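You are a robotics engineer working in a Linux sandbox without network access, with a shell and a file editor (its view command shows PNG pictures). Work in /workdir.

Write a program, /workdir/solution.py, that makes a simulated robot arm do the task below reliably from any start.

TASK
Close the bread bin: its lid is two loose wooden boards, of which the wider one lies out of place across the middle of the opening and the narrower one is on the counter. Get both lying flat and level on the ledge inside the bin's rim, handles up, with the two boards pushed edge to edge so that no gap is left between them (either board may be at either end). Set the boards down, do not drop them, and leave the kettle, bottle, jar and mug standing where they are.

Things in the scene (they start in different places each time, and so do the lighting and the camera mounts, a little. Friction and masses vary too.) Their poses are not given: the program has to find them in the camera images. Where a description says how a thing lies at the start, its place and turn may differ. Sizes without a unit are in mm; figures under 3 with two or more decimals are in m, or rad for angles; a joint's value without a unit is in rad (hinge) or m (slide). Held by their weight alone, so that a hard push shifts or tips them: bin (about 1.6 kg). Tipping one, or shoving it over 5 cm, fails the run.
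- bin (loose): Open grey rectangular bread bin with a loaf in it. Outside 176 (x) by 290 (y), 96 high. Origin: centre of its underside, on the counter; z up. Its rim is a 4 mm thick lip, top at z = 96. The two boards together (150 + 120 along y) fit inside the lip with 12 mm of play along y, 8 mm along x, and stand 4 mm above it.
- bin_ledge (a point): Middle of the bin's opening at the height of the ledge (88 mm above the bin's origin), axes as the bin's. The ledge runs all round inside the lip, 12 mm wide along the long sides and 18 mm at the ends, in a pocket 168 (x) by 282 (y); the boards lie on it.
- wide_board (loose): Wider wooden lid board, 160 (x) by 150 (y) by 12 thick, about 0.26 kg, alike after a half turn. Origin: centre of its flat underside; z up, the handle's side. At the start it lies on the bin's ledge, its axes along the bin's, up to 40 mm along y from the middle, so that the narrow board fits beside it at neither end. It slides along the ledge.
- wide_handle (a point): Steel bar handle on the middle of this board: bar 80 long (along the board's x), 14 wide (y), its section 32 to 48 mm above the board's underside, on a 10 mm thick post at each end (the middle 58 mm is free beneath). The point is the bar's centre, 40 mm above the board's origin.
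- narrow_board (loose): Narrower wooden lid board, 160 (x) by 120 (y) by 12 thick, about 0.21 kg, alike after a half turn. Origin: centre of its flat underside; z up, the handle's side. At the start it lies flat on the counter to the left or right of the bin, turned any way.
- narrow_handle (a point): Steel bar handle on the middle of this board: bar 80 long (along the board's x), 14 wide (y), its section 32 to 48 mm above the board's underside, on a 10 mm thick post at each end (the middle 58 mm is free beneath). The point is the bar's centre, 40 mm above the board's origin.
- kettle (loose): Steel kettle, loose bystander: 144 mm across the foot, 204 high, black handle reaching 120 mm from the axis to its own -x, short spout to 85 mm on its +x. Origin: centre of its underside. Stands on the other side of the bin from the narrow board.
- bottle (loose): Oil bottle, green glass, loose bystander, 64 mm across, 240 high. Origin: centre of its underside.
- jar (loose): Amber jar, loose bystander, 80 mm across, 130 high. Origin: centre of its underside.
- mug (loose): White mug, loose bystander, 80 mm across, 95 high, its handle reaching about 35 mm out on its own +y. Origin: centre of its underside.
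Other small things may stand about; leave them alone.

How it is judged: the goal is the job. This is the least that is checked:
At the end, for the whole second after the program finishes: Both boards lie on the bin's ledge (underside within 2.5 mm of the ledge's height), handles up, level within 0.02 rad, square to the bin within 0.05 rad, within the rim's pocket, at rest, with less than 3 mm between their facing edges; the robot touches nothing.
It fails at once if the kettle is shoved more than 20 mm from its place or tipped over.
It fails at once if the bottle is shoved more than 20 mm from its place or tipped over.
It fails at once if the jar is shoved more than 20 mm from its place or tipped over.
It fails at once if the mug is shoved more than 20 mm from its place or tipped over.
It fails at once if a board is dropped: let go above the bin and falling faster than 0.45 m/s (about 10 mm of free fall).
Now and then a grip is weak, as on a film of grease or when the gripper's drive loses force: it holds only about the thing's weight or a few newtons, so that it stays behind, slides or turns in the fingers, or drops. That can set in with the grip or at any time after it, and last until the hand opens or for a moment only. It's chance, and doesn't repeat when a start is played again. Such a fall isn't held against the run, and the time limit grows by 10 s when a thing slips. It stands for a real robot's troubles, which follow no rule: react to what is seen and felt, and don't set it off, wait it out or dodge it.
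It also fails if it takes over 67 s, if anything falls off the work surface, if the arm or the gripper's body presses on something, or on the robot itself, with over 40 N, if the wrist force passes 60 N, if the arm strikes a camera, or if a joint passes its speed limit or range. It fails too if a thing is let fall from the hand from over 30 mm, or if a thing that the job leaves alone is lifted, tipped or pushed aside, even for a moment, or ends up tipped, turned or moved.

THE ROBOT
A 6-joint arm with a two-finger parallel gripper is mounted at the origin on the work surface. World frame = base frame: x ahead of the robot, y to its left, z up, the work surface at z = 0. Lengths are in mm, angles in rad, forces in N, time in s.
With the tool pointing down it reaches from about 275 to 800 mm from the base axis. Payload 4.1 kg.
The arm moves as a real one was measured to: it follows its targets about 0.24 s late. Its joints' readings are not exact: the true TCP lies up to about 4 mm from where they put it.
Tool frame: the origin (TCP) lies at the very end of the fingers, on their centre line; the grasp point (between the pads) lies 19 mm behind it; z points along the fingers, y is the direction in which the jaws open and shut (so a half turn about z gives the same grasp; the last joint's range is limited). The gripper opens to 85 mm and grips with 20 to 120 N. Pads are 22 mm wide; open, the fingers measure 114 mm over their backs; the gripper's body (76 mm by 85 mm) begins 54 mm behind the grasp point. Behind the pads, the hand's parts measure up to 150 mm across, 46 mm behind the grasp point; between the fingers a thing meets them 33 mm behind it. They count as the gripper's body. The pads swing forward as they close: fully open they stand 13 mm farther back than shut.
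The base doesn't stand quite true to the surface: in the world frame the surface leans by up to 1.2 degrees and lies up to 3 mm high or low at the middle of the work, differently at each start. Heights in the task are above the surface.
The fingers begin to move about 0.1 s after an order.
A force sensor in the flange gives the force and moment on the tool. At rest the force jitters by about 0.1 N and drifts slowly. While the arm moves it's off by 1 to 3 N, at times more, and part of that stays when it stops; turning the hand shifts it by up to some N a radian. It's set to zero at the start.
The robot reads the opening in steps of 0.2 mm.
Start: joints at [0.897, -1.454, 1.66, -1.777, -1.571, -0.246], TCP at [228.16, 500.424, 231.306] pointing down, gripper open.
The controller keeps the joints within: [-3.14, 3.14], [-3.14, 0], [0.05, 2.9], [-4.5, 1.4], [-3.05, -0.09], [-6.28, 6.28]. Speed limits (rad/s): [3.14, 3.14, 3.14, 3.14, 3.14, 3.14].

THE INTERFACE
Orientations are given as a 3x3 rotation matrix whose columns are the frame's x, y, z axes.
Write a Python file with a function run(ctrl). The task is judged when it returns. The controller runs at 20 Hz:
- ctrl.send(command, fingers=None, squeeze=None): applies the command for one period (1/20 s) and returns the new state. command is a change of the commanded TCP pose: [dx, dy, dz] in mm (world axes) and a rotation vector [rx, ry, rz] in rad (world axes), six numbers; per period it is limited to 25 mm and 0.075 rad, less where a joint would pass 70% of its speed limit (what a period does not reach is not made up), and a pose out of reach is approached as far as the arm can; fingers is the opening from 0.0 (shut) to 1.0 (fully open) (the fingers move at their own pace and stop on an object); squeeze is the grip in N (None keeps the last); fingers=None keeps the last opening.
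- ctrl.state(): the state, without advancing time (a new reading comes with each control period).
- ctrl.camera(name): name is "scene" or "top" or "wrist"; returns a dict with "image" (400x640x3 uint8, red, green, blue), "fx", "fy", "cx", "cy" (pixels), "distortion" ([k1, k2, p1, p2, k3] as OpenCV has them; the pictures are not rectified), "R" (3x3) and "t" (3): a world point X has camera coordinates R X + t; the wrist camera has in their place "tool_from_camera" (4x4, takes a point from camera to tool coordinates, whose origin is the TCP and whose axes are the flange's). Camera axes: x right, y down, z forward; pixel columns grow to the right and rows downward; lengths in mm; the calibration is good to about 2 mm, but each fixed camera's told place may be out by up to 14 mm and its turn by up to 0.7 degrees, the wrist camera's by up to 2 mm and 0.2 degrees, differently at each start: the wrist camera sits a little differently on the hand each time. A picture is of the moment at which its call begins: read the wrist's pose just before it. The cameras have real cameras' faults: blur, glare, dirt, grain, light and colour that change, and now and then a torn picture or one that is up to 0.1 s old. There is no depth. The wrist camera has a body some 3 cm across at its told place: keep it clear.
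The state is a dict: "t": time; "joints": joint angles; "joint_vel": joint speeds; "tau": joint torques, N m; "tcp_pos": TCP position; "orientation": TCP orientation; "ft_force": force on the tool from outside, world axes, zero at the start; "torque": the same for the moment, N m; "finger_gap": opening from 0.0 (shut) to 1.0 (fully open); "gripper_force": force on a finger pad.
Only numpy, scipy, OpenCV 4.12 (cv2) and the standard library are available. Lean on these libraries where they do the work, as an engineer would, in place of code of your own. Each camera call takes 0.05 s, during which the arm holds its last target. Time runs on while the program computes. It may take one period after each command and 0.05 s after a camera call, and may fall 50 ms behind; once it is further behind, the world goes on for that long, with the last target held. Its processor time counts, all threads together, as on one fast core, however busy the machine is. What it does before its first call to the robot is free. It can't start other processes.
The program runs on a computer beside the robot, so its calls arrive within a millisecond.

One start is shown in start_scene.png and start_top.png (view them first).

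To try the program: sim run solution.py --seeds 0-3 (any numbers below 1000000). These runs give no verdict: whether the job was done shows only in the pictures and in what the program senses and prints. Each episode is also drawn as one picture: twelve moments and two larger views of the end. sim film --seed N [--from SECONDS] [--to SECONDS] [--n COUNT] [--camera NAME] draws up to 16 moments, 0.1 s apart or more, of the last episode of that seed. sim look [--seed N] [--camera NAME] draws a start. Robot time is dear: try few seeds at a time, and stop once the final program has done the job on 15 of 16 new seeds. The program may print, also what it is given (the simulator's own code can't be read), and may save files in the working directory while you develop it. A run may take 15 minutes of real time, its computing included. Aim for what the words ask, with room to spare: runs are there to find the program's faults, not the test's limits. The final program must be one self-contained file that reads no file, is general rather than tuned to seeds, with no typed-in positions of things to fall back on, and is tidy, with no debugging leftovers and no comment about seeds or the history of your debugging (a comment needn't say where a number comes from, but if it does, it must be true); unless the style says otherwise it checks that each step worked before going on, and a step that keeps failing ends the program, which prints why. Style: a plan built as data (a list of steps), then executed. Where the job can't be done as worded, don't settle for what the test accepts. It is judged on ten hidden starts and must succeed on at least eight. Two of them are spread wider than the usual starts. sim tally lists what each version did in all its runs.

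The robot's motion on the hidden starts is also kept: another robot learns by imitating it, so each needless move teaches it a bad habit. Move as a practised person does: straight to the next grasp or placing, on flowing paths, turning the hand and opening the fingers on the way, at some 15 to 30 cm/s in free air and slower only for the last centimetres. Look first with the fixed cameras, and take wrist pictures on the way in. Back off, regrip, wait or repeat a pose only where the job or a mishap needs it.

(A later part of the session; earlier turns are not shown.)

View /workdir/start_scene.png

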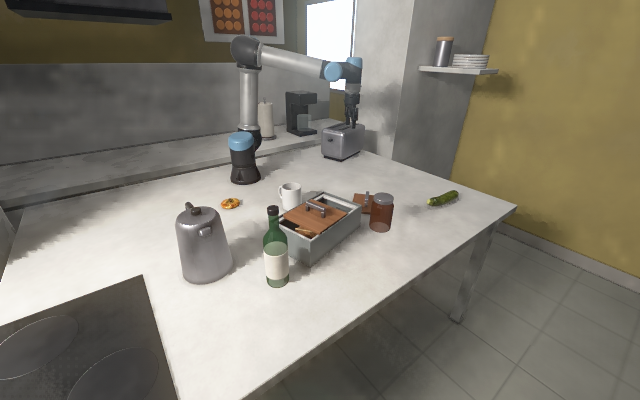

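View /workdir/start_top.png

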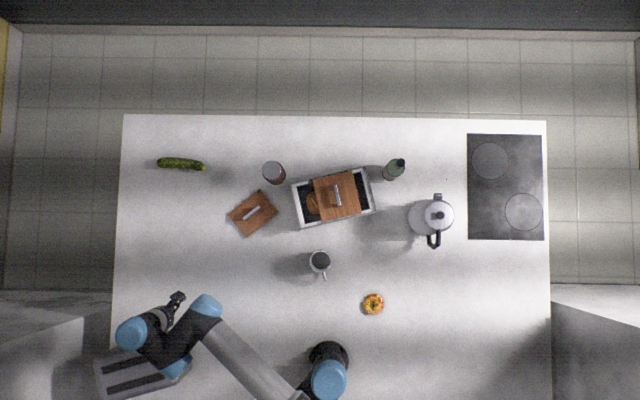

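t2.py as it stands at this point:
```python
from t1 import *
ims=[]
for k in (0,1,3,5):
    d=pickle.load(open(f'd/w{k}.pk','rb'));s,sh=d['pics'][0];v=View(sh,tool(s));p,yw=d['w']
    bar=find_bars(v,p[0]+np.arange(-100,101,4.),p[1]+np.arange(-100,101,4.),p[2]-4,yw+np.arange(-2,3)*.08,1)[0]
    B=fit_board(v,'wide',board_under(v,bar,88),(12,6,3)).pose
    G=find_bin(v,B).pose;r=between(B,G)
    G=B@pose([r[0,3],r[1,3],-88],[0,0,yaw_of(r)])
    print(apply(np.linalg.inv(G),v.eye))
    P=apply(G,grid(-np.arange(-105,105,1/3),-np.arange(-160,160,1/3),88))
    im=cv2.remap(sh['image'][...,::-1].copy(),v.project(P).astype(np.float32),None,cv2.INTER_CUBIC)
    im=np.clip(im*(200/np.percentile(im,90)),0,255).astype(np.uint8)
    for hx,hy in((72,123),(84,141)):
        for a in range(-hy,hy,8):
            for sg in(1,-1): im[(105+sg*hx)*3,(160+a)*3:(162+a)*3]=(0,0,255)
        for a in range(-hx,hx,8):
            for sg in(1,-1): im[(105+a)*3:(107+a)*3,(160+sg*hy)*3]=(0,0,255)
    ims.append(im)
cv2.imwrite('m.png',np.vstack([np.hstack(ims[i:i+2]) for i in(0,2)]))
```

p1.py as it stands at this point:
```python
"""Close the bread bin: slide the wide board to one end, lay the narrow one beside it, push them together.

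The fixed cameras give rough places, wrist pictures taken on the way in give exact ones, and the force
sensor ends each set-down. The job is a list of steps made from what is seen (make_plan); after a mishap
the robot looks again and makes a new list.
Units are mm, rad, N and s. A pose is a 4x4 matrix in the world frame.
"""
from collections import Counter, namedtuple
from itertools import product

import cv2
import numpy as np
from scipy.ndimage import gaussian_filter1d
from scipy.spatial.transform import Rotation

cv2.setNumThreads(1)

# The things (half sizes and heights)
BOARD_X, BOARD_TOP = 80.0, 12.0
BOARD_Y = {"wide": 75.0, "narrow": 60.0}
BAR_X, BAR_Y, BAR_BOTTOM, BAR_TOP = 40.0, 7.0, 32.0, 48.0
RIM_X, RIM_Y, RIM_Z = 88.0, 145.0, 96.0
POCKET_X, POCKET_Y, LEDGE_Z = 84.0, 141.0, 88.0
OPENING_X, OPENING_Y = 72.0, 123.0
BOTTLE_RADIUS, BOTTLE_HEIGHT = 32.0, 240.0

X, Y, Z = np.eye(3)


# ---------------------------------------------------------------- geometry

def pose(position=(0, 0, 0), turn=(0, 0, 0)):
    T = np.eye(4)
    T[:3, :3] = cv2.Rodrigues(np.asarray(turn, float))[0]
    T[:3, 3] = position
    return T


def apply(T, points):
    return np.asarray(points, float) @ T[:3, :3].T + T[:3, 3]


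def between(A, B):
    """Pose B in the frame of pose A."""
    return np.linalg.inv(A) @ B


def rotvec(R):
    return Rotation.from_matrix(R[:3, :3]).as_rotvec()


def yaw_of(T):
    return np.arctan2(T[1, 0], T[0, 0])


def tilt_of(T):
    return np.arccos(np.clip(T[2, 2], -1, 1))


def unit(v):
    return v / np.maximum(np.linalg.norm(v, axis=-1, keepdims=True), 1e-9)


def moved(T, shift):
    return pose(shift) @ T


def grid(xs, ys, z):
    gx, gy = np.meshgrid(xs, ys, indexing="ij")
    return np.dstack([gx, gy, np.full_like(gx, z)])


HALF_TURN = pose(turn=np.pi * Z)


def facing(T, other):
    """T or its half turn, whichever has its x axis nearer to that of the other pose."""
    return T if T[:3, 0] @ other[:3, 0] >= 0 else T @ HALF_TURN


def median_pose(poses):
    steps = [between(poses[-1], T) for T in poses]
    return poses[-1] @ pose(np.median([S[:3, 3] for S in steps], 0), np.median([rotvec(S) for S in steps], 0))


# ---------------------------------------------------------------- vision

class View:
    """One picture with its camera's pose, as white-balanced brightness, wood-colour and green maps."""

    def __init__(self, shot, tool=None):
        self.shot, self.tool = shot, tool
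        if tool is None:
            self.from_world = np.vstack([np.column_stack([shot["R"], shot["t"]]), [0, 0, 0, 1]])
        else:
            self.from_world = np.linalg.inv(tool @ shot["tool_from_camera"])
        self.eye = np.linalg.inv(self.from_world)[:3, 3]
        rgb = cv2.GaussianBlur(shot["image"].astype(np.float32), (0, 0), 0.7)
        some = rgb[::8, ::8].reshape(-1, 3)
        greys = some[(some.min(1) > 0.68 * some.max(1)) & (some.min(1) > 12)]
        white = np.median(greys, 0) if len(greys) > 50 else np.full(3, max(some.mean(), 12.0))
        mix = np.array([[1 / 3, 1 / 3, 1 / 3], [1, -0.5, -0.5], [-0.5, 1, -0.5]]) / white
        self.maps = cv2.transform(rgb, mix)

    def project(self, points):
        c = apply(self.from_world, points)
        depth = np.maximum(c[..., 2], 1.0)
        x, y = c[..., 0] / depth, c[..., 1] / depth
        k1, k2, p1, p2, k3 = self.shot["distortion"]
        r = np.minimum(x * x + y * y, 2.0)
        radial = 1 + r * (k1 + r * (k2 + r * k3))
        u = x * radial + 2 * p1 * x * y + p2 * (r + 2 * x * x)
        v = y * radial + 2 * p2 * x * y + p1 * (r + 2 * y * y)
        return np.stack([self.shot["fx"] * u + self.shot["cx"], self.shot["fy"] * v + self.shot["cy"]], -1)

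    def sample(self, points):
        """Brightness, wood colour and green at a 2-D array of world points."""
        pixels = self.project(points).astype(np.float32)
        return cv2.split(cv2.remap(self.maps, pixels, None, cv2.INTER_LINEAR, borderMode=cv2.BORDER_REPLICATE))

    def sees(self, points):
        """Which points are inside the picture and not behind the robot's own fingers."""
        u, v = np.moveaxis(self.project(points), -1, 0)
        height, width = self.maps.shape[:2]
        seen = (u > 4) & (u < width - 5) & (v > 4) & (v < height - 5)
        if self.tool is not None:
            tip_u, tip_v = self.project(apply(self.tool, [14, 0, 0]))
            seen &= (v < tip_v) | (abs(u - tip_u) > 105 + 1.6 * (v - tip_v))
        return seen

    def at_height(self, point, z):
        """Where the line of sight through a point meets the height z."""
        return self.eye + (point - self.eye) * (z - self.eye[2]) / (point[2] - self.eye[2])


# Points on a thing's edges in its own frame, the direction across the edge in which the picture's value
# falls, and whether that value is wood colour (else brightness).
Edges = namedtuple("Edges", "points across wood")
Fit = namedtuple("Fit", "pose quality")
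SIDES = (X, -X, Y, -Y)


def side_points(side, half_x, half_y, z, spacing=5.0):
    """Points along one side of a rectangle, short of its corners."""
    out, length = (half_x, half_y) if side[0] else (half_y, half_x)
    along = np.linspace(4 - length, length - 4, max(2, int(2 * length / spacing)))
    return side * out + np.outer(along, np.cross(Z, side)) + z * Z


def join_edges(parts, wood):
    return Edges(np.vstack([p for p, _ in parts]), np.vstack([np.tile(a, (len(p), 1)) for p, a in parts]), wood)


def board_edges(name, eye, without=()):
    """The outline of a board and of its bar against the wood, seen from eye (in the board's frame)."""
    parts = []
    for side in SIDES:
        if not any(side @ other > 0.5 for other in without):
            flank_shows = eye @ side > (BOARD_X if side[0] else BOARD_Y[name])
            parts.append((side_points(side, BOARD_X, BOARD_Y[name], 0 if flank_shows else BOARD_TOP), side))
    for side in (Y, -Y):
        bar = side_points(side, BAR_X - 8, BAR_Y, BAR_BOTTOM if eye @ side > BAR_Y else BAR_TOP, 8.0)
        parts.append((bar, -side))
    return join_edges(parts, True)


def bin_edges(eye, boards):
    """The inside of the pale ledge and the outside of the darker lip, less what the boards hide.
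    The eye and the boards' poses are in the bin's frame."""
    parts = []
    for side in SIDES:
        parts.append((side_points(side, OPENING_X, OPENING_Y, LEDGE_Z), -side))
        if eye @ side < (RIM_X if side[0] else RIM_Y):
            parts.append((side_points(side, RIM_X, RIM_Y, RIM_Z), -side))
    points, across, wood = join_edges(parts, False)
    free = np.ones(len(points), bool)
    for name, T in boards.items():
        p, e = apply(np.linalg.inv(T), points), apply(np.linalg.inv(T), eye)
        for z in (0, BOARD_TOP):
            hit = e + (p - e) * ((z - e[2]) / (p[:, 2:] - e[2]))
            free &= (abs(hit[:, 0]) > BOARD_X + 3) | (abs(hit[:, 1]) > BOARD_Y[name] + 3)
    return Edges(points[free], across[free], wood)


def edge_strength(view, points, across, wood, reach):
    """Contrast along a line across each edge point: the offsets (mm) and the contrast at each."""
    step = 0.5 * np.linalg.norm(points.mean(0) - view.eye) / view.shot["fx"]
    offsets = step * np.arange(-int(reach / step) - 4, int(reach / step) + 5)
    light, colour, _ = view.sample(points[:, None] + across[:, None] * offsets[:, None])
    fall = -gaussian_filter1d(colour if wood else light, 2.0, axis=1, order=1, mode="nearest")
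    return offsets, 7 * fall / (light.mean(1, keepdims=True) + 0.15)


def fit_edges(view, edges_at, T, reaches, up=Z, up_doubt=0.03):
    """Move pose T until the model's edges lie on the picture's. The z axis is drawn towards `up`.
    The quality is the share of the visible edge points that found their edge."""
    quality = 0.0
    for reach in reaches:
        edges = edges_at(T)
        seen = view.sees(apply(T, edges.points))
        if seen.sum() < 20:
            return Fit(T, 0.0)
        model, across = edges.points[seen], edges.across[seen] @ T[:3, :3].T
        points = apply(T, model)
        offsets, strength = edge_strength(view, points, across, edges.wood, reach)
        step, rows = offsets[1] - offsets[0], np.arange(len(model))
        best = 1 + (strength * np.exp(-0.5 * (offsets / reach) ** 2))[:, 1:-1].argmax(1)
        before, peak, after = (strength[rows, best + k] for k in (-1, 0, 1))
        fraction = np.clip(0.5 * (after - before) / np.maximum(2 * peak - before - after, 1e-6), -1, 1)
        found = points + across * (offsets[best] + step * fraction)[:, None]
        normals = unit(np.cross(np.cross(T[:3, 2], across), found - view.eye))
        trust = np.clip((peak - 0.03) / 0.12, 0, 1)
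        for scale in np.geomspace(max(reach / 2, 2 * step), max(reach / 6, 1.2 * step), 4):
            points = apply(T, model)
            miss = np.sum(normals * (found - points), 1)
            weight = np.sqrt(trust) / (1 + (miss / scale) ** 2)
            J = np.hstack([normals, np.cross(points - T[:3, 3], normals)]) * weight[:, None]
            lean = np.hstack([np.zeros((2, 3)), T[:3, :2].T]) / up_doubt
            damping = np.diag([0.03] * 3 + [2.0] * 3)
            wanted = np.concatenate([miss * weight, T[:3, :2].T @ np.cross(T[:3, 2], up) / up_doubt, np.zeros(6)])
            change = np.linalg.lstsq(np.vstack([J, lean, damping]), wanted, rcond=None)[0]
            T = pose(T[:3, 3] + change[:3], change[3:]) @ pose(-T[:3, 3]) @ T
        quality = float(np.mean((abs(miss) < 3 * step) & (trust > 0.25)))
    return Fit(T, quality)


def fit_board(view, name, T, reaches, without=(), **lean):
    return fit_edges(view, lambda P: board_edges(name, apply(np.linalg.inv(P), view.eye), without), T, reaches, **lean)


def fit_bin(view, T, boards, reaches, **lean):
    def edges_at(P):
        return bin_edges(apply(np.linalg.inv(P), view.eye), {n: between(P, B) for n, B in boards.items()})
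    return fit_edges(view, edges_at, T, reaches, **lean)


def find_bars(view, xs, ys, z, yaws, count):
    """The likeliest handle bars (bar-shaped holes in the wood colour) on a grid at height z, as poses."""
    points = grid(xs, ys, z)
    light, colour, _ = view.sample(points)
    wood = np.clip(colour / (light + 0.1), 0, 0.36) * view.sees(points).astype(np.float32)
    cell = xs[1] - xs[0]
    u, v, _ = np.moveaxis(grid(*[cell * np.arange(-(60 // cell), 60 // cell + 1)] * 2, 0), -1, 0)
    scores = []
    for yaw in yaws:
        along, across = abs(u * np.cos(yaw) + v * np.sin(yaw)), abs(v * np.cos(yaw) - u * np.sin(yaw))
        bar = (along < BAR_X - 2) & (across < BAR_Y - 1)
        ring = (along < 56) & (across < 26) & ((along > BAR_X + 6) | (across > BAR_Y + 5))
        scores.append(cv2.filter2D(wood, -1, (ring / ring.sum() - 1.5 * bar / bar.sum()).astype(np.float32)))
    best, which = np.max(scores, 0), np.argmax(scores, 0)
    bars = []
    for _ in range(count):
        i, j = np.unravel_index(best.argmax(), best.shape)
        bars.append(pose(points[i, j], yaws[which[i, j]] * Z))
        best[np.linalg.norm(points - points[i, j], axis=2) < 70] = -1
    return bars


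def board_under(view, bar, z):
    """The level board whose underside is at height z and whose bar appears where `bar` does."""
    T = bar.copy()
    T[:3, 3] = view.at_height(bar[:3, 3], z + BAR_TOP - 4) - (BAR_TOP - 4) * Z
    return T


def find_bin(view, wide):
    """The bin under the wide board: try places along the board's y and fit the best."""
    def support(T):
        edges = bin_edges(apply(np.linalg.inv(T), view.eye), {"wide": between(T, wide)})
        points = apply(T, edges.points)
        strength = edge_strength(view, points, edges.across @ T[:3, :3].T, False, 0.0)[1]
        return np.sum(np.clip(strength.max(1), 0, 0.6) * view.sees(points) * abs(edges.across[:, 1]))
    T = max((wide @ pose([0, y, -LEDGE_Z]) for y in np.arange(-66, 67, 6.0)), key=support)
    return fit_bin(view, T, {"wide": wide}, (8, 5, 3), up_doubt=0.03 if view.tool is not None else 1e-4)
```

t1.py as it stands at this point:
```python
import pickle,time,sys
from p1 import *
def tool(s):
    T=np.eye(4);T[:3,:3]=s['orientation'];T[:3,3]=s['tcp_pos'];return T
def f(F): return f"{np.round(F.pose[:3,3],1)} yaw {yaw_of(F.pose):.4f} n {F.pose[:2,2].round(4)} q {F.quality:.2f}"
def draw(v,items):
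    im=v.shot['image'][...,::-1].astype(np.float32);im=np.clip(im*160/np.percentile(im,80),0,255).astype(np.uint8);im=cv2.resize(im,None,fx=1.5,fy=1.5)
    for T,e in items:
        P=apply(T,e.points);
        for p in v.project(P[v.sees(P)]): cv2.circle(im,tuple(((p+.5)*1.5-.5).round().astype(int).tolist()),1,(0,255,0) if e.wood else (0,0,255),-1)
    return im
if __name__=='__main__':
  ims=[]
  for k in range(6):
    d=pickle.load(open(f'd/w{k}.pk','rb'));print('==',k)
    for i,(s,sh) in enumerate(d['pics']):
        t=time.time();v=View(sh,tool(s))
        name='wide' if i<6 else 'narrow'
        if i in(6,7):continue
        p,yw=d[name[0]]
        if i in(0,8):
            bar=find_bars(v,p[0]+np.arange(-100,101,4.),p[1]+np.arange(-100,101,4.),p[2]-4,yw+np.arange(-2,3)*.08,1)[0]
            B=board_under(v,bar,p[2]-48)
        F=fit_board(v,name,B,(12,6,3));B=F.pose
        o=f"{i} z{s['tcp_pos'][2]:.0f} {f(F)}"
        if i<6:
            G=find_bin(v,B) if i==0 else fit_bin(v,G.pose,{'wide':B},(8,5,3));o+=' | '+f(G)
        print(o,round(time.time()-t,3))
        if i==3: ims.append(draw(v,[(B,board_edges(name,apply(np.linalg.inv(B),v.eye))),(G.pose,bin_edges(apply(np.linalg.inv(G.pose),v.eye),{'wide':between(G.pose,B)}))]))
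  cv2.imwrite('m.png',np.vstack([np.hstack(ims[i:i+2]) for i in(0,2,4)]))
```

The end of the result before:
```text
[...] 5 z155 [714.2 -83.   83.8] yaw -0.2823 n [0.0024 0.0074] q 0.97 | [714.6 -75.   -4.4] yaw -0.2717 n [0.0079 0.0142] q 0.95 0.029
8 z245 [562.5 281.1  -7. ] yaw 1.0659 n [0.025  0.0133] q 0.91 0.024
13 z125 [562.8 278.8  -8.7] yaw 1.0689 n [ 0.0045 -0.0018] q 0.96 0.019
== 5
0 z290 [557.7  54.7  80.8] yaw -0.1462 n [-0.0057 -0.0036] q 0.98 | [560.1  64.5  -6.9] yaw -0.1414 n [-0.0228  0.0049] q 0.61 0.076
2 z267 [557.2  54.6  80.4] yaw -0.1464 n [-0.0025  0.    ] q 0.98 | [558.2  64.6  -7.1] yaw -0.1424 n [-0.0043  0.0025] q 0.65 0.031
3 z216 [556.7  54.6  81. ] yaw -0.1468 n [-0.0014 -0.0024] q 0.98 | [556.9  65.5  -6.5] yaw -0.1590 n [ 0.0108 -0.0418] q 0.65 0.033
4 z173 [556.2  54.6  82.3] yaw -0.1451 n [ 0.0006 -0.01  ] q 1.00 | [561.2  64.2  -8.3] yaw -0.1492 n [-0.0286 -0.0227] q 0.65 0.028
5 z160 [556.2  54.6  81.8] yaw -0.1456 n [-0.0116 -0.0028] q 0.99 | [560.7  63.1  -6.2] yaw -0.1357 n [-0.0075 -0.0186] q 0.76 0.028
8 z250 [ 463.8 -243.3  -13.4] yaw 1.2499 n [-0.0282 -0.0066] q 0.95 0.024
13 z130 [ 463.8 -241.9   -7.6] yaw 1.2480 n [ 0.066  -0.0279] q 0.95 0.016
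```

```bash
cd /workdir; cat > t2.py <<'E'
from t1 import *
rows=[]
for k in range(6):
  row=[]
  for i in (0,3):
    d=pickle.load(open(f'd/w{k}.pk','rb'));s,sh=d['pics'][i];v=View(sh,tool(s));p,yw=d['w']
    bar=find_bars(v,p[0]+np.arange(-100,101,4.),p[1]+np.arange(-100,101,4.),p[2]-4,yw+np.arange(-2,3)*.08,1)[0]
    B=fit_board(v,'wide',board_under(v,bar,88),(12,6,3)).pose
    G=find_bin(v,B).pose;r=between(B,G)
    G=B@pose([0,r[1,3],-88])
    e=apply(np.linalg.inv(G),v.eye)
    for side in SIDES:
        ax=0 if side[0] else 1
        o=(OPENING_X,OPENING_Y)[ax];pk=(POCKET_X,POCKET_Y)[ax];rm=pk+4;ee=e@side
        offs=np.arange(o-8,o+32,1/6)
        along=np.linspace(-1,1,260)*((150,90)[ax])
        P=apply(G,side*offs[None,:,None]+np.cross(Z,side)*along[:,None,None]+88*Z)
        im=cv2.remap(sh['image'][...,::-1].copy(),v.project(P).astype(np.float32),None,cv2.INTER_CUBIC)
        im=np.clip(im*(220/np.percentile(im,90)),0,255).astype(np.uint8)
        for w,z in((o,88),(pk,88),(pk,96),(rm,96)):
            c=int(((ee+(w-ee)*(e[2]-88)/(e[2]-z))-offs[0])*6+.5)
            if c<240: im[::4,c]=(0,0,255)
        im[:,-2:]=(255,0,0);im[-2:]=(255,0,0)
        row.append(im)
  rows.append(np.hstack(row))
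cv2.imwrite('m.png',np.vstack(rows))
E
python t2.py
```

View /workdir/m.png

```text
/workdir/t2.py:19: RuntimeWarning: divide by zero encountered in scalar divide
  im=np.clip(im*(220/np.percentile(im,90)),0,255).astype(np.uint8)
/workdir/t2.py:19: RuntimeWarning: invalid value encountered in multiply
  im=np.clip(im*(220/np.percentile(im,90)),0,255).astype(np.uint8)
/workdir/t2.py:19: RuntimeWarning: invalid value encountered in cast
  im=np.clip(im*(220/np.percentile(im,90)),0,255).astype(np.uint8)
```

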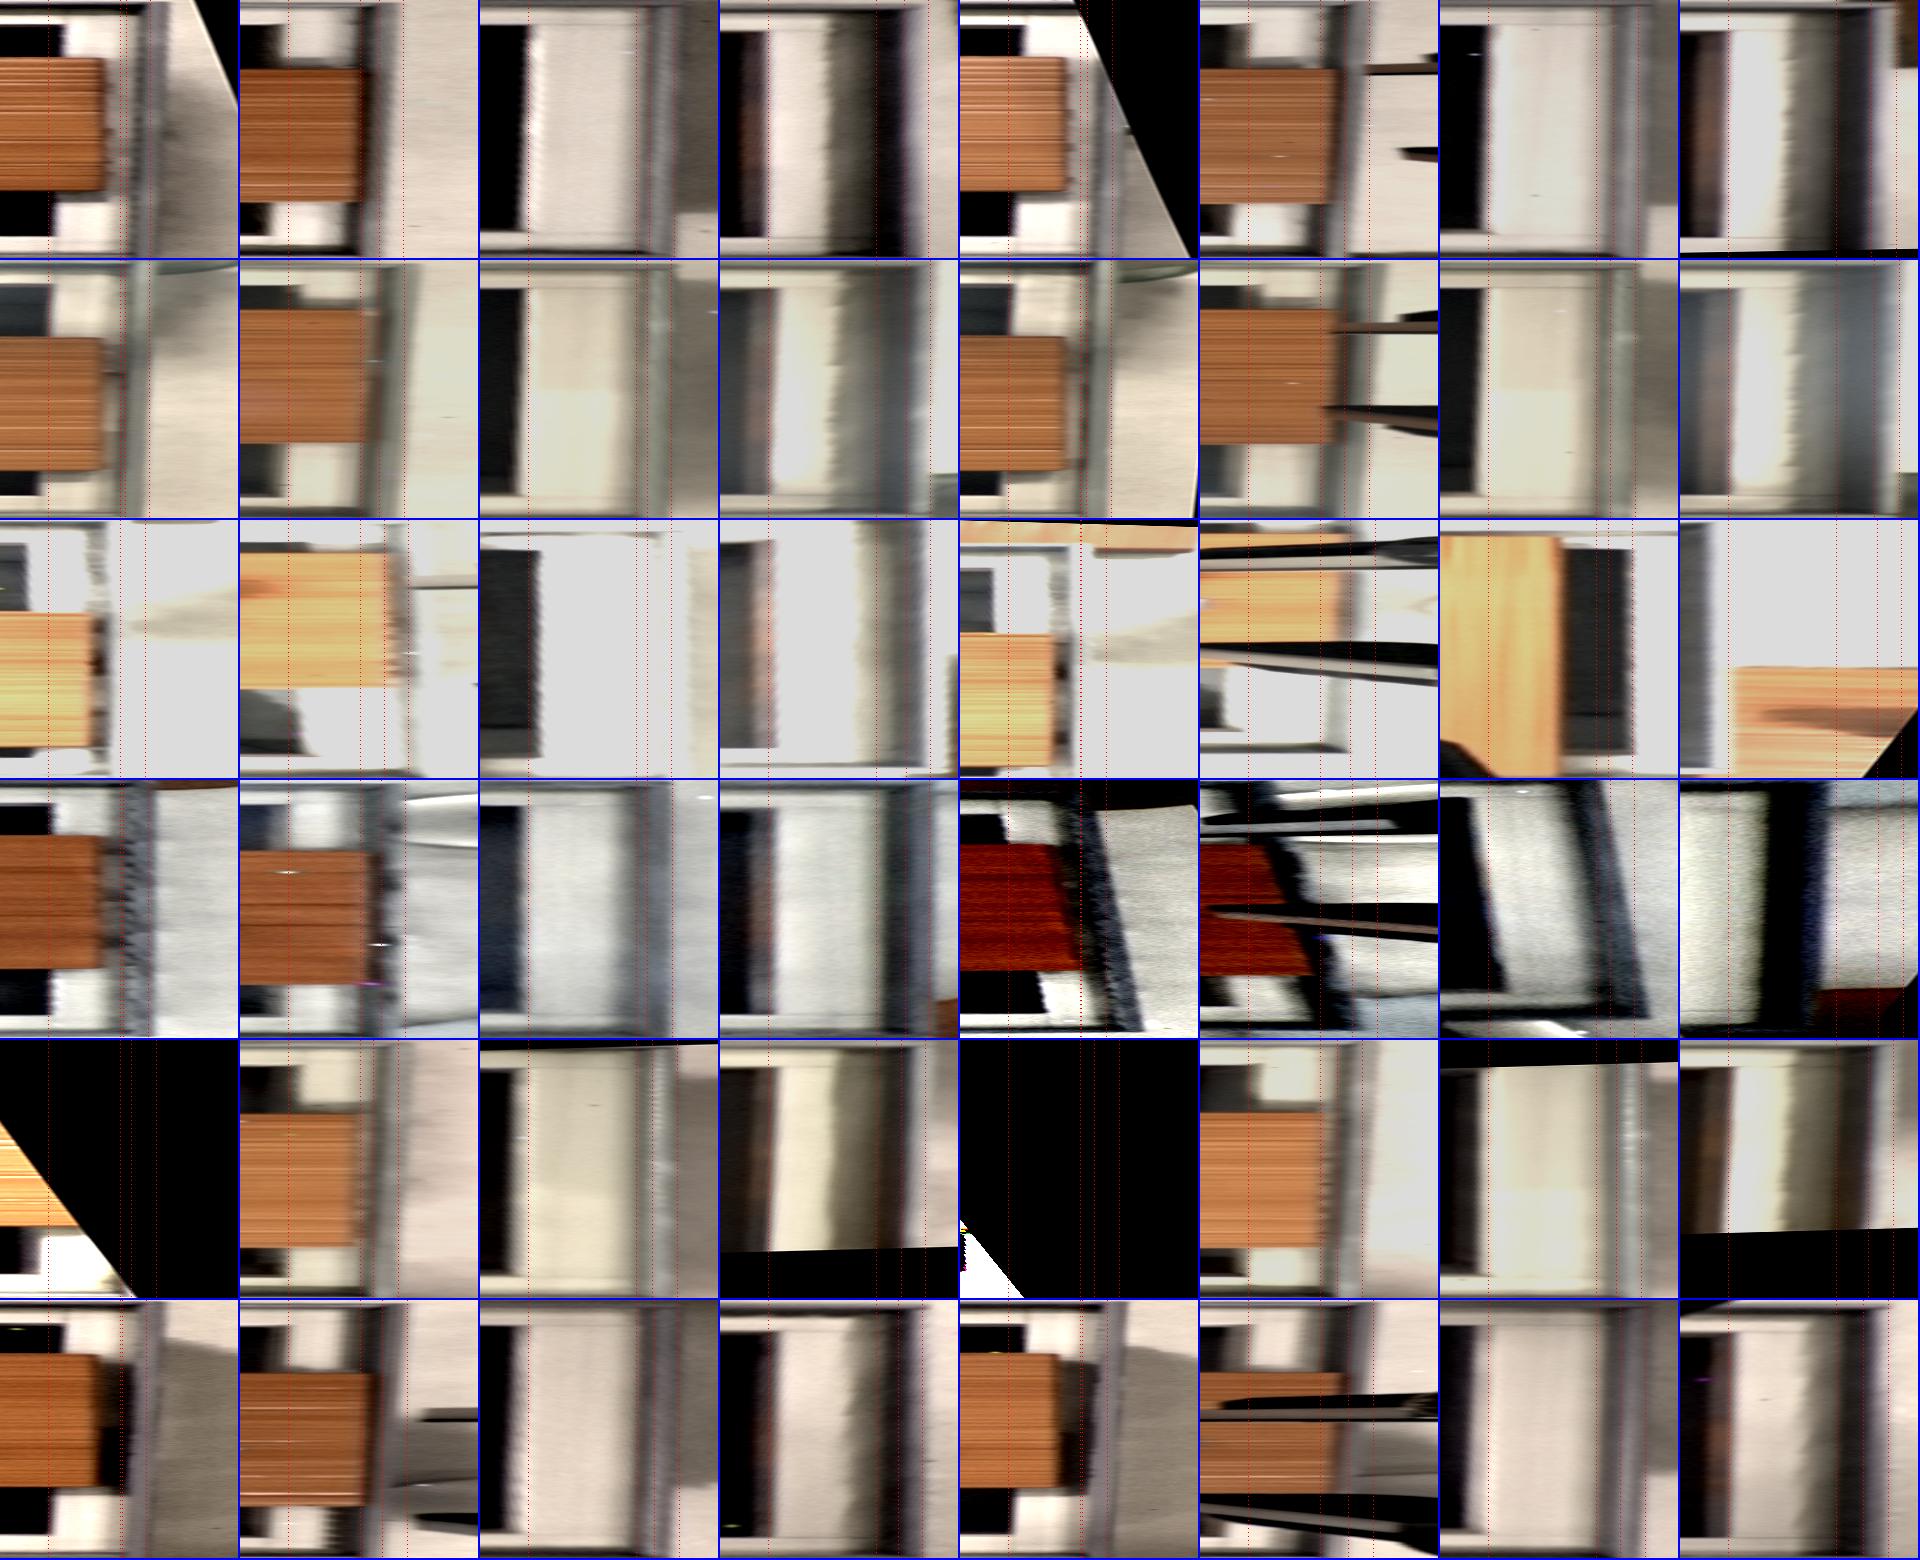

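```bash
cd /workdir; python - <<'E'
s=open('p1.py').read()
a=s.index("# Points on a thing's edges");b=s.index('def find_bars')
s=s[:a]+'''# A straight edge: points along it in the thing's own frame, the direction across it in which the picture's
# value falls, which map that is, and how much the edge counts.
Edge = namedtuple("Edge", "points across channel weight")
Fit = namedtuple("Fit", "pose quality")
LIGHT, WOOD, GREEN = range(3)
SIDES = (X, -X, Y, -Y)


def side_points(side, half_x, half_y, z, spacing=5.0):
    """Points along one side of a rectangle, short of its corners."""
    out, length = (half_x, half_y) if side[0] else (half_y, half_x)
    along = np.linspace(4 - length, length - 4, int(2 * length / spacing))
    return side * out + along[:, None] * (Y if side[0] else X) + z * Z


def board_edges(name, T, eye):
    """The outline of a board at pose T, and that of its bar against the wood, as seen from eye."""
    eye = apply(np.linalg.inv(T), eye)
    edges = []
    for side in SIDES:
        flank_shows = eye @ side > (BOARD_X if side[0] else BOARD_Y[name])
        points = side_points(side, BOARD_X, BOARD_Y[name], 0 if flank_shows else BOARD_TOP)
        edges.append(Edge(points, side, WOOD, 1.0))
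    for side in (Y, -Y):
        points = side_points(side, BAR_X - 8, BAR_Y, BAR_BOTTOM if eye @ side > BAR_Y else BAR_TOP, 6.0)
        edges.append(Edge(points, -side, WOOD, 0.1))
    return edges


def bin_edges(T, eye):
    """The inside of the pale ledge and the outside of the darker lip of a bin at pose T, as seen from eye."""
    eye = apply(np.linalg.inv(T), eye)
    edges = [Edge(side_points(side, OPENING_X, OPENING_Y, LEDGE_Z), -side, LIGHT, 1.0) for side in SIDES]
    return edges + [Edge(side_points(side, RIM_X, RIM_Y, RIM_Z, 8.0), -side, LIGHT, 0.3)
                    for side in SIDES if eye @ side < (RIM_X if side[0] else RIM_Y)]


def visible(view, T, edges, boards):
    """The edges of a thing at pose T, cut down to what is in view and not at or behind one of the boards."""
    points = apply(T, np.vstack([edge.points for edge in edges]))
    free = view.sees(points)
    for name, board in boards.items():
        local = np.linalg.inv(board)
        p, eye = apply(local, points), apply(local, view.eye)
        for z in (0, BOARD_TOP):
            hit = eye + (p - eye) * ((z - eye[2]) / (p[:, 2:] - eye[2]))
            free &= (abs(hit[:, 0]) > BOARD_X + 3) | (abs(hit[:, 1]) > BOARD_Y[name] + 3) | (p[:, 2] > 2 * BOARD_TOP)
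    masks = np.split(free, np.cumsum([len(edge.points) for edge in edges])[:-1])
    return [edge._replace(points=edge.points[mask]) for edge, mask in zip(edges, masks) if mask.sum() > 3]


def contrast(view, T, edge, offsets):
    """How sharply the picture falls across an edge: one row for each point, one column for each offset."""
    maps = view.sample(apply(T, edge.points[:, None] + edge.across * offsets[:, None]))
    fall = -gaussian_filter1d(maps[edge.channel], 2.0, axis=1, order=1, mode="nearest")
    return 7 * fall / (maps[LIGHT].mean(1, keepdims=True) + 0.15)


def trace_edge(view, T, edge, reach, step):
    """Vote for the best straight line within reach of an edge; return each point's offset and trust."""
    span = int(reach / step) + 4
    offsets = step * np.arange(-span, span + 1)
    strength = contrast(view, T, edge, offsets)
    rows = np.arange(len(strength))
    along = np.linalg.norm(edge.points - edge.points[0], axis=1)
    slants = np.outer(np.linspace(-1, 1, 9), along - along.mean()) * 0.6 * span / 80
    columns = np.clip(np.rint(slants[..., None]).astype(int) + np.arange(len(offsets)), 0, 2 * span)
    votes = np.sqrt(np.maximum(strength, 0))[rows[:, None], columns].sum(1) * np.exp(-0.3 * (offsets / reach) ** 2)
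    slant, middle = np.unravel_index(votes.argmax(), votes.shape)
    near = np.clip(columns[slant, :, middle, None] + np.arange(-3, 4), 1, 2 * span - 1)
    best = near[rows, strength[rows[:, None], near].argmax(1)]
    before, peak, after = (strength[rows, best + k] for k in (-1, 0, 1))
    fraction = np.clip(0.5 * (after - before) / np.maximum(2 * peak - before - after, 1e-6), -1, 1)
    return offsets[best] + step * fraction, np.clip((peak - 0.03) / 0.12, 0, 1)


def fit_edges(view, edges_at, T, reaches, boards, up, up_doubt):
    """Move pose T until the model's edges lie on the picture's; its z axis is drawn towards `up`.
    The quality is the weighted share of the visible edge points that found their edge."""
    for reach in reaches:
        edges = visible(view, T, edges_at(T, view.eye), boards)
        if sum(len(edge.points) * edge.weight for edge in edges) < 20:
            return Fit(T, 0.0)
        model = np.vstack([edge.points for edge in edges])
        step = 0.5 * np.linalg.norm(apply(T, model.mean(0)) - view.eye) / view.shot["fx"]
        offset, trust = np.hstack([trace_edge(view, T, edge, reach, step) for edge in edges])
        counts = [len(edge.points) for edge in edges]
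        across = np.repeat([edge.across for edge in edges], counts, 0)
        importance = np.repeat([edge.weight for edge in edges], counts)
        found = apply(T, model + across * offset[:, None])
        normals = unit(np.cross(np.cross(Z, across) @ T[:3, :3].T, found - view.eye))
        for scale in np.geomspace(max(reach, 3 * step), max(reach / 4, 2 * step), 3):
            arms = model @ T[:3, :3].T
            miss = np.sum(normals * (found - arms - T[:3, 3]), 1)
            weight = np.sqrt(trust * importance / (1 + (miss / scale) ** 2))
            J = np.vstack([np.hstack([normals, np.cross(arms, normals)]) * weight[:, None],
                           np.hstack([np.zeros((2, 3)), T[:3, :2].T]) / up_doubt])
            wanted = np.concatenate([miss * weight, T[:3, :2].T @ np.cross(T[:3, 2], up) / up_doubt])
            change = np.linalg.solve(J.T @ J + np.diag([0.01] * 3 + [20.0] * 3), J.T @ wanted)
            T = pose(T[:3, 3] + change[:3], change[3:]) @ pose(-T[:3, 3]) @ T
    return Fit(T, float(np.average((abs(miss) < 4 * step) & (trust > 0.25), weights=importance)))


def fit_board(view, name, T, reaches, others=None, up=Z, up_doubt=0.02):
    return fit_edges(view, partial(board_edges, name), T, reaches, others or {}, up, up_doubt)


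def fit_bin(view, T, boards, reaches, up=Z, up_doubt=0.02):
    return fit_edges(view, bin_edges, T, reaches, boards, up, up_doubt)


'''+s[b:]
a=s.index('def find_bin')
s=s[:a]+'''def find_bin(view, wide):
    """Roughly, the bin under the wide board: the place along the board's y where the ledge's ends show best."""
    step = 0.5 * np.linalg.norm(wide[:3, 3] - view.eye) / view.shot["fx"]
    shifts = step * np.arange(-int(66 / step), int(66 / step) + 1)
    T = wide @ pose(-LEDGE_Z * Z)
    votes = 0
    for side in (Y, -Y):
        end = Edge(side_points(side, OPENING_X, OPENING_Y, LEDGE_Z), Y, LIGHT, 1.0)
        clear = abs(side[1] * OPENING_Y + shifts) > BOARD_Y["wide"] + 4
        votes += gaussian_filter1d(np.clip(-side[1] * contrast(view, T, end, shifts), 0, 1).mean(0) * clear, 1.5 / step)
    return T @ pose(shifts[votes.argmax()] * Y)
'''
s=s.replace('from itertools import product','from functools import partial\nfrom itertools import product')
open('p1.py','w').write(s)
E
cat > t1.py <<'E'
import pickle,time,sys
from p1 import *
def tool(s):
    T=np.eye(4);T[:3,:3]=s['orientation'];T[:3,3]=s['tcp_pos'];return T
def f(F): return f"{np.round(F.pose[:3,3],1)} yaw {yaw_of(F.pose):.4f} n {F.pose[:2,2].round(4)} q {F.quality:.2f}"
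if __name__=='__main__':
  for k in range(6):
    d=pickle.load(open(f'd/w{k}.pk','rb'));print('==',k)
    for i,(s,sh) in enumerate(d['pics']):
        t=time.time();v=View(sh,tool(s))
        name='wide' if i<6 else 'narrow'
        if i in(1,6,7,9):continue
        p,yw=d[name[0]]
        bar=find_bars(v,p[0]+np.arange(-100,101,4.),p[1]+np.arange(-100,101,4.),p[2]-4,yw+np.arange(-2,3)*.08,1)[0]
        B=board_under(v,bar,p[2]-48)
        F=fit_board(v,name,B,(14,6,3));B=F.pose
        o=f"{i} z{s['tcp_pos'][2]:.0f} {f(F)}"
        if i<6:
            G=fit_bin(v,find_bin(v,B),{'wide':B},(7,3),B[:3,2],0.003);o+=' | '+f(G)+str(between(G.pose,B)[:3,3].round(1))
        print(o,round(time.time()-t,3))
E
OMP_NUM_THREADS=1 python t1.py
```

```text
== 0
0 z285 [659.4 -89.7  84.6] yaw 0.0645 n [-0.0177 -0.0091] q 1.00 | [662.8 -84.5  -4.4] yaw 0.0719 n [-0.0183 -0.0093] q 0.88[-2.1 -4.3 89.1] 0.05
2 z262 [659.  -89.8  83.9] yaw 0.0656 n [-0.0182 -0.0094] q 0.99 | [662.3 -84.6  -5.1] yaw 0.0722 n [-0.018  -0.0098] q 0.86[-1.9 -4.2 89.1] 0.045
3 z211 [658.5 -90.   83.1] yaw 0.0645 n [-0.0156 -0.0017] q 0.98 | [661.  -85.3  -5.7] yaw 0.0734 n [-0.0154 -0.0025] q 0.83[-1.5 -4.4 88.8] 0.033
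4 z168 [658.2 -90.2  82.9] yaw 0.0639 n [-0.0195  0.0006] q 0.99 | [661.4 -85.7  -5.3] yaw 0.0710 n [-0.0201  0.0011] q 0.93[-1.8 -4.5 88.3] 0.036
5 z155 [657.9 -90.2  82.6] yaw 0.0648 n [-0.0253  0.    ] q 0.98 | [661.7 -85.8  -4.9] yaw 0.0703 n [-0.0258  0.0005] q 0.95[-1.8 -4.4 87.6] 0.039
8 z245 [ 536.7 -389.2   -9.3] yaw -1.5923 n [-0.0252 -0.0104] q 1.00 0.022
10 z224 [ 536.2 -389.    -8.6] yaw -1.5886 n [-0.0235  0.0159] q 0.99 0.025
11 z177 [ 535.9 -388.1  -10.2] yaw -1.5889 n [-0.0204 -0.0124] q 1.00 0.025
12 z137 [ 535.5 -388.    -9.5] yaw -1.5890 n [-0.0205 -0.0087] q 1.00 0.026
13 z125 [ 535.4 -388.    -8.9] yaw -1.5890 n [-0.0202 -0.0051] q 1.00 0.025
== 1
0 z286 [708.4 -10.7  83.1] yaw -0.2813 n [-0.0095 -0.0037] q 0.96 | [703.7 -28.2  -5.4] yaw -0.2709 n [-0.0098 -0.006 ] q 0.90[ 0.5 18.9 88.3] 0.043
2 z263 [707.9 -10.6  82.8] yaw -0.2812 n [-0.0063 -0.005 ] q 0.94 | [703.  -28.2  -5.7] yaw -0.2718 n [-0.0061 -0.0068] q 0.89[ 0.4 19.  88.3] 0.041
3 z212 [707.2 -10.6  82.9] yaw -0.2809 n [-0.001  -0.0049] q 0.91 | [701.9 -28.3  -6. ] yaw -0.2721 n [-0.0006 -0.0055] q 0.86[ 0.3 18.9 88.8] 0.039
4 z169 [706.7 -10.7  82.9] yaw -0.2812 n [-0.0014 -0.0068] q 0.98 | [701.6 -28.5  -5.5] yaw -0.2731 n [-0.0016 -0.0067] q 0.90[ 0.1 19.1 88.3] 0.042
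5 z156 [706.8 -10.7  82.9] yaw -0.2813 n [-0.0057 -0.0054] q 0.99 | [701.8 -28.7  -5.5] yaw -0.2734 n [-0.0059 -0.0053] q 0.89[ 0.3 19.3 88.3] 0.039
8 z246 [ 480.5 -332.4  -11.3] yaw -0.5158 n [-0.0113 -0.009 ] q 1.00 0.028
10 z225 [ 480.4 -331.9  -11.4] yaw -0.5126 n [-0.0062 -0.013 ] q 1.00 0.022
11 z178 [ 479.8 -331.5  -11.2] yaw -0.5130 n [-0.0044 -0.0161] q 1.00 0.016
12 z138 [ 479.5 -331.3  -10.8] yaw -0.5137 n [-0.0065 -0.0141] q 0.99 0.017
13 z126 [ 479.6 -331.5  -11.1] yaw -0.5140 n [-0.0077 -0.0022] q 0.99 0.016
== 2
0 z290 [614.6  34.6  83.6] yaw -0.3212 n [-0.0152 -0.0155] q 0.99 | [602.    4.2  -7. ] yaw -0.3186 n [-0.0182 -0.0152] q 0.84[ 3.5 34.6 89.9] 0.034
2 z267 [614.2  34.5  82.5] yaw -0.3215 n [-0.0257 -0.011 ] q 0.99 | [603.6   3.4  -8.5] yaw -0.3212 n [-0.0293 -0.0106] q 0.92[ 2.5 34.6 90.3] 0.034
3 z215 [613.2  34.4  83.7] yaw -0.3218 n [-0.0063 -0.0138] q 0.99 | [599.5   4.4  -7.4] yaw -0.3128 n [-0.0076 -0.0136] q 0.84[ 4.1 34.1 90.6] 0.037
4 z172 [612.7  34.4  84.3] yaw -0.3224 n [-0.0049 -0.0075] q 0.99 | [599.    4.7  -6.6] yaw -0.3130 n [-0.0055 -0.0071] q 0.82[ 4.2 33.2 90.6] 0.036
5 z160 [612.5  34.4  84.4] yaw -0.3224 n [-0.0085 -0.0034] q 0.99 | [599.3   4.6  -6.5] yaw -0.3117 n [-0.0094 -0.003 ] q 0.84[ 4.2 32.9 90.7] 0.033
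8 z250 [ 562.1 -284.2   -5.1] yaw -1.8388 n [-0.0224 -0.013 ] q 1.00 0.022
10 z228 [ 561.8 -283.7   -5.8] yaw -1.8388 n [-0.0152 -0.0138] q 1.00 0.024
11 z181 [ 561.2 -283.6   -5.6] yaw -1.8380 n [-0.0129 -0.0102] q 1.00 0.021
12 z141 [ 560.6 -283.5   -5.3] yaw -1.8378 n [-0.0115 -0.0055] q 1.00 0.02
13 z130 [ 560.2 -283.1   -5.1] yaw -1.8375 n [-0.0063 -0.004 ] q 1.00 0.022
== 3
0 z287 [622.6 -83.5  84.3] yaw 0.3280 n [ 0.0046 -0.0011] q 0.99 | [621.1 -77.7  -3.1] yaw 0.3307 n [ 0.0049 -0.0018] q 0.98[-0.8 -5.7 87.5] 0.038
2 z264 [622.2 -83.5  84.1] yaw 0.3276 n [0.0087 0.0019] q 0.99 | [620.2 -77.9  -3.5] yaw 0.3306 n [0.0098 0.001 ] q 0.98[-0.8 -5.8 87.6] 0.04
3 z213 [ 641.2 -156.9   72.9] yaw 0.2655 n [ 0.1387 -0.1334] q 0.57 | [ 625.9 -111.2   -4.8] yaw 0.2616 n [ 0.1394 -0.1336] q 0.52[ -5.  -34.7  84.4] 0.036
4 z170 [621.2 -83.7  84. ] yaw 0.3280 n [0.0081 0.0053] q 0.99 | [619.2 -77.8  -2.6] yaw 0.3303 n [0.0086 0.0053] q 1.00[-0.9 -6.4 86.6] 0.04
5 z157 [621.2 -83.7  84.1] yaw 0.3277 n [0.0029 0.0053] q 0.99 | [619.6 -77.7  -2.5] yaw 0.3303 n [0.003  0.0051] q 1.00[-0.9 -6.5 86.6] 0.034
8 z248 [620.6 205.2  -7. ] yaw 0.0885 n [ 0.0153 -0.0061] q 0.99 0.024
10 z226 [620.4 204.9  -7. ] yaw 0.0870 n [ 0.0147 -0.0082] q 0.99 0.026
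11 z179 [620.  204.7  -6.5] yaw 0.0878 n [ 0.0158 -0.0078] q 0.99 0.024
12 z139 [619.7 204.3  -6.5] yaw 0.0885 n [ 0.0086 -0.002 ] q 0.99 0.023
13 z127 [619.7 204.2  -6.1] yaw 0.0884 n [ 0.005  -0.0029] q 0.99 0.022
== 4
0 z285 [716.4 -82.5  86.1] yaw -0.2853 n [-0.0095  0.0035] q 0.99 | [718.5 -74.2  -4.2] yaw -0.2787 n [-0.009  0.003] q 0.89[ 1.  -8.6 90.3] 0.034
2 z262 [715.9 -82.6  85.5] yaw -0.2870 n [-0.0129 -0.0011] q 1.00 | [718.2 -74.   -5. ] yaw -0.2784 n [-0.0121 -0.0023] q 0.91[ 1.1 -8.4 90.6] 0.036
3 z210 [715.1 -82.8  84.8] yaw -0.2877 n [-0.0028 -0.0051] q 0.98 | [716.6 -74.   -5.2] yaw -0.2765 n [-0.002  -0.0053] q 0.87[ 1.1 -8.3 90.1] 0.036
4 z168 [714.7 -83.   85.3] yaw -0.2880 n [-0.0016 -0.0057] q 0.98 | [715.5 -74.4  -4.2] yaw -0.2789 n [-0.0012 -0.0053] q 0.96[ 1.5 -7.9 89.6] 0.036
5 z155 [714.5 -83.   85.6] yaw -0.2886 n [-0.0064 -0.0033] q 0.98 | [715.7 -74.8  -3.5] yaw -0.2788 n [-0.0059 -0.0028] q 0.98[ 1.6 -7.8 89.2] 0.03
8 z245 [562.1 282.9  -5.4] yaw 1.0665 n [0.0142 0.0115] q 0.99 0.021
10 z223 [562.6 281.8  -8. ] yaw 1.0685 n [-0.0003  0.003 ] q 0.99 0.022
11 z176 [562.5 281.1  -8.2] yaw 1.0682 n [0.0003 0.0044] q 0.99 0.022
12 z137 [562.3 280.7  -7.7] yaw 1.0674 n [0.     0.0026] q 0.99 0.023
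13 z125 [562.3 280.4  -7.6] yaw 1.0667 n [-0.0016  0.0035] q 0.99 0.02
== 5
0 z290 [558.4  54.8  83.6] yaw -0.1457 n [-0.001  -0.0074] q 0.99 | [560.9  64.1  -6.3] yaw -0.1354 n [-0.0007 -0.0091] q 0.88[-1.3 -8.7 90. ] 0.034
2 z267 [557.8  54.7  83.3] yaw -0.1448 n [ 0.0084 -0.0063] q 0.99 | [559.8  64.   -6.6] yaw -0.1348 n [ 0.0086 -0.0084] q 0.88[-1.6 -8.8 90. ] 0.035
3 z216 [557.3  54.7  83.3] yaw -0.1456 n [ 0.007  -0.0059] q 0.98 | [559.8  63.3  -7. ] yaw -0.1355 n [ 0.0073 -0.0069] q 0.91[-2.1 -8.4 90.3] 0.033
4 z173 [556.7  54.6  83.6] yaw -0.1451 n [ 0.0064 -0.0066] q 0.93 | [559.5  63.3  -7.3] yaw -0.1366 n [ 0.0046 -0.0067] q 0.93[-2.2 -8.4 90.9] 0.034
5 z160 [556.6  54.5  83.4] yaw -0.1441 n [ 0.0002 -0.0044] q 0.95 | [560.1  62.9  -6.4] yaw -0.1360 n [-0.001  -0.0047] q 0.97[-2.2 -8.4 89.8] 0.033
8 z250 [ 465.5 -242.7  -11.7] yaw 1.2492 n [-0.0294 -0.0404] q 0.99 0.023
10 z229 [ 465.2 -241.8  -12.4] yaw 1.2462 n [-0.0116 -0.0177] q 1.00 0.023
11 z181 [ 464.7 -241.5  -11.5] yaw 1.2455 n [-0.0017 -0.0008] q 0.99 0.02
12 z142 [ 464.3 -241.4  -11.3] yaw 1.2464 n [-0.0021 -0.005 ] q 0.99 0.022
13 z130 [ 464.3 -241.4  -10.8] yaw 1.2464 n [-0.0037 -0.0054] q 0.99 0.02
```

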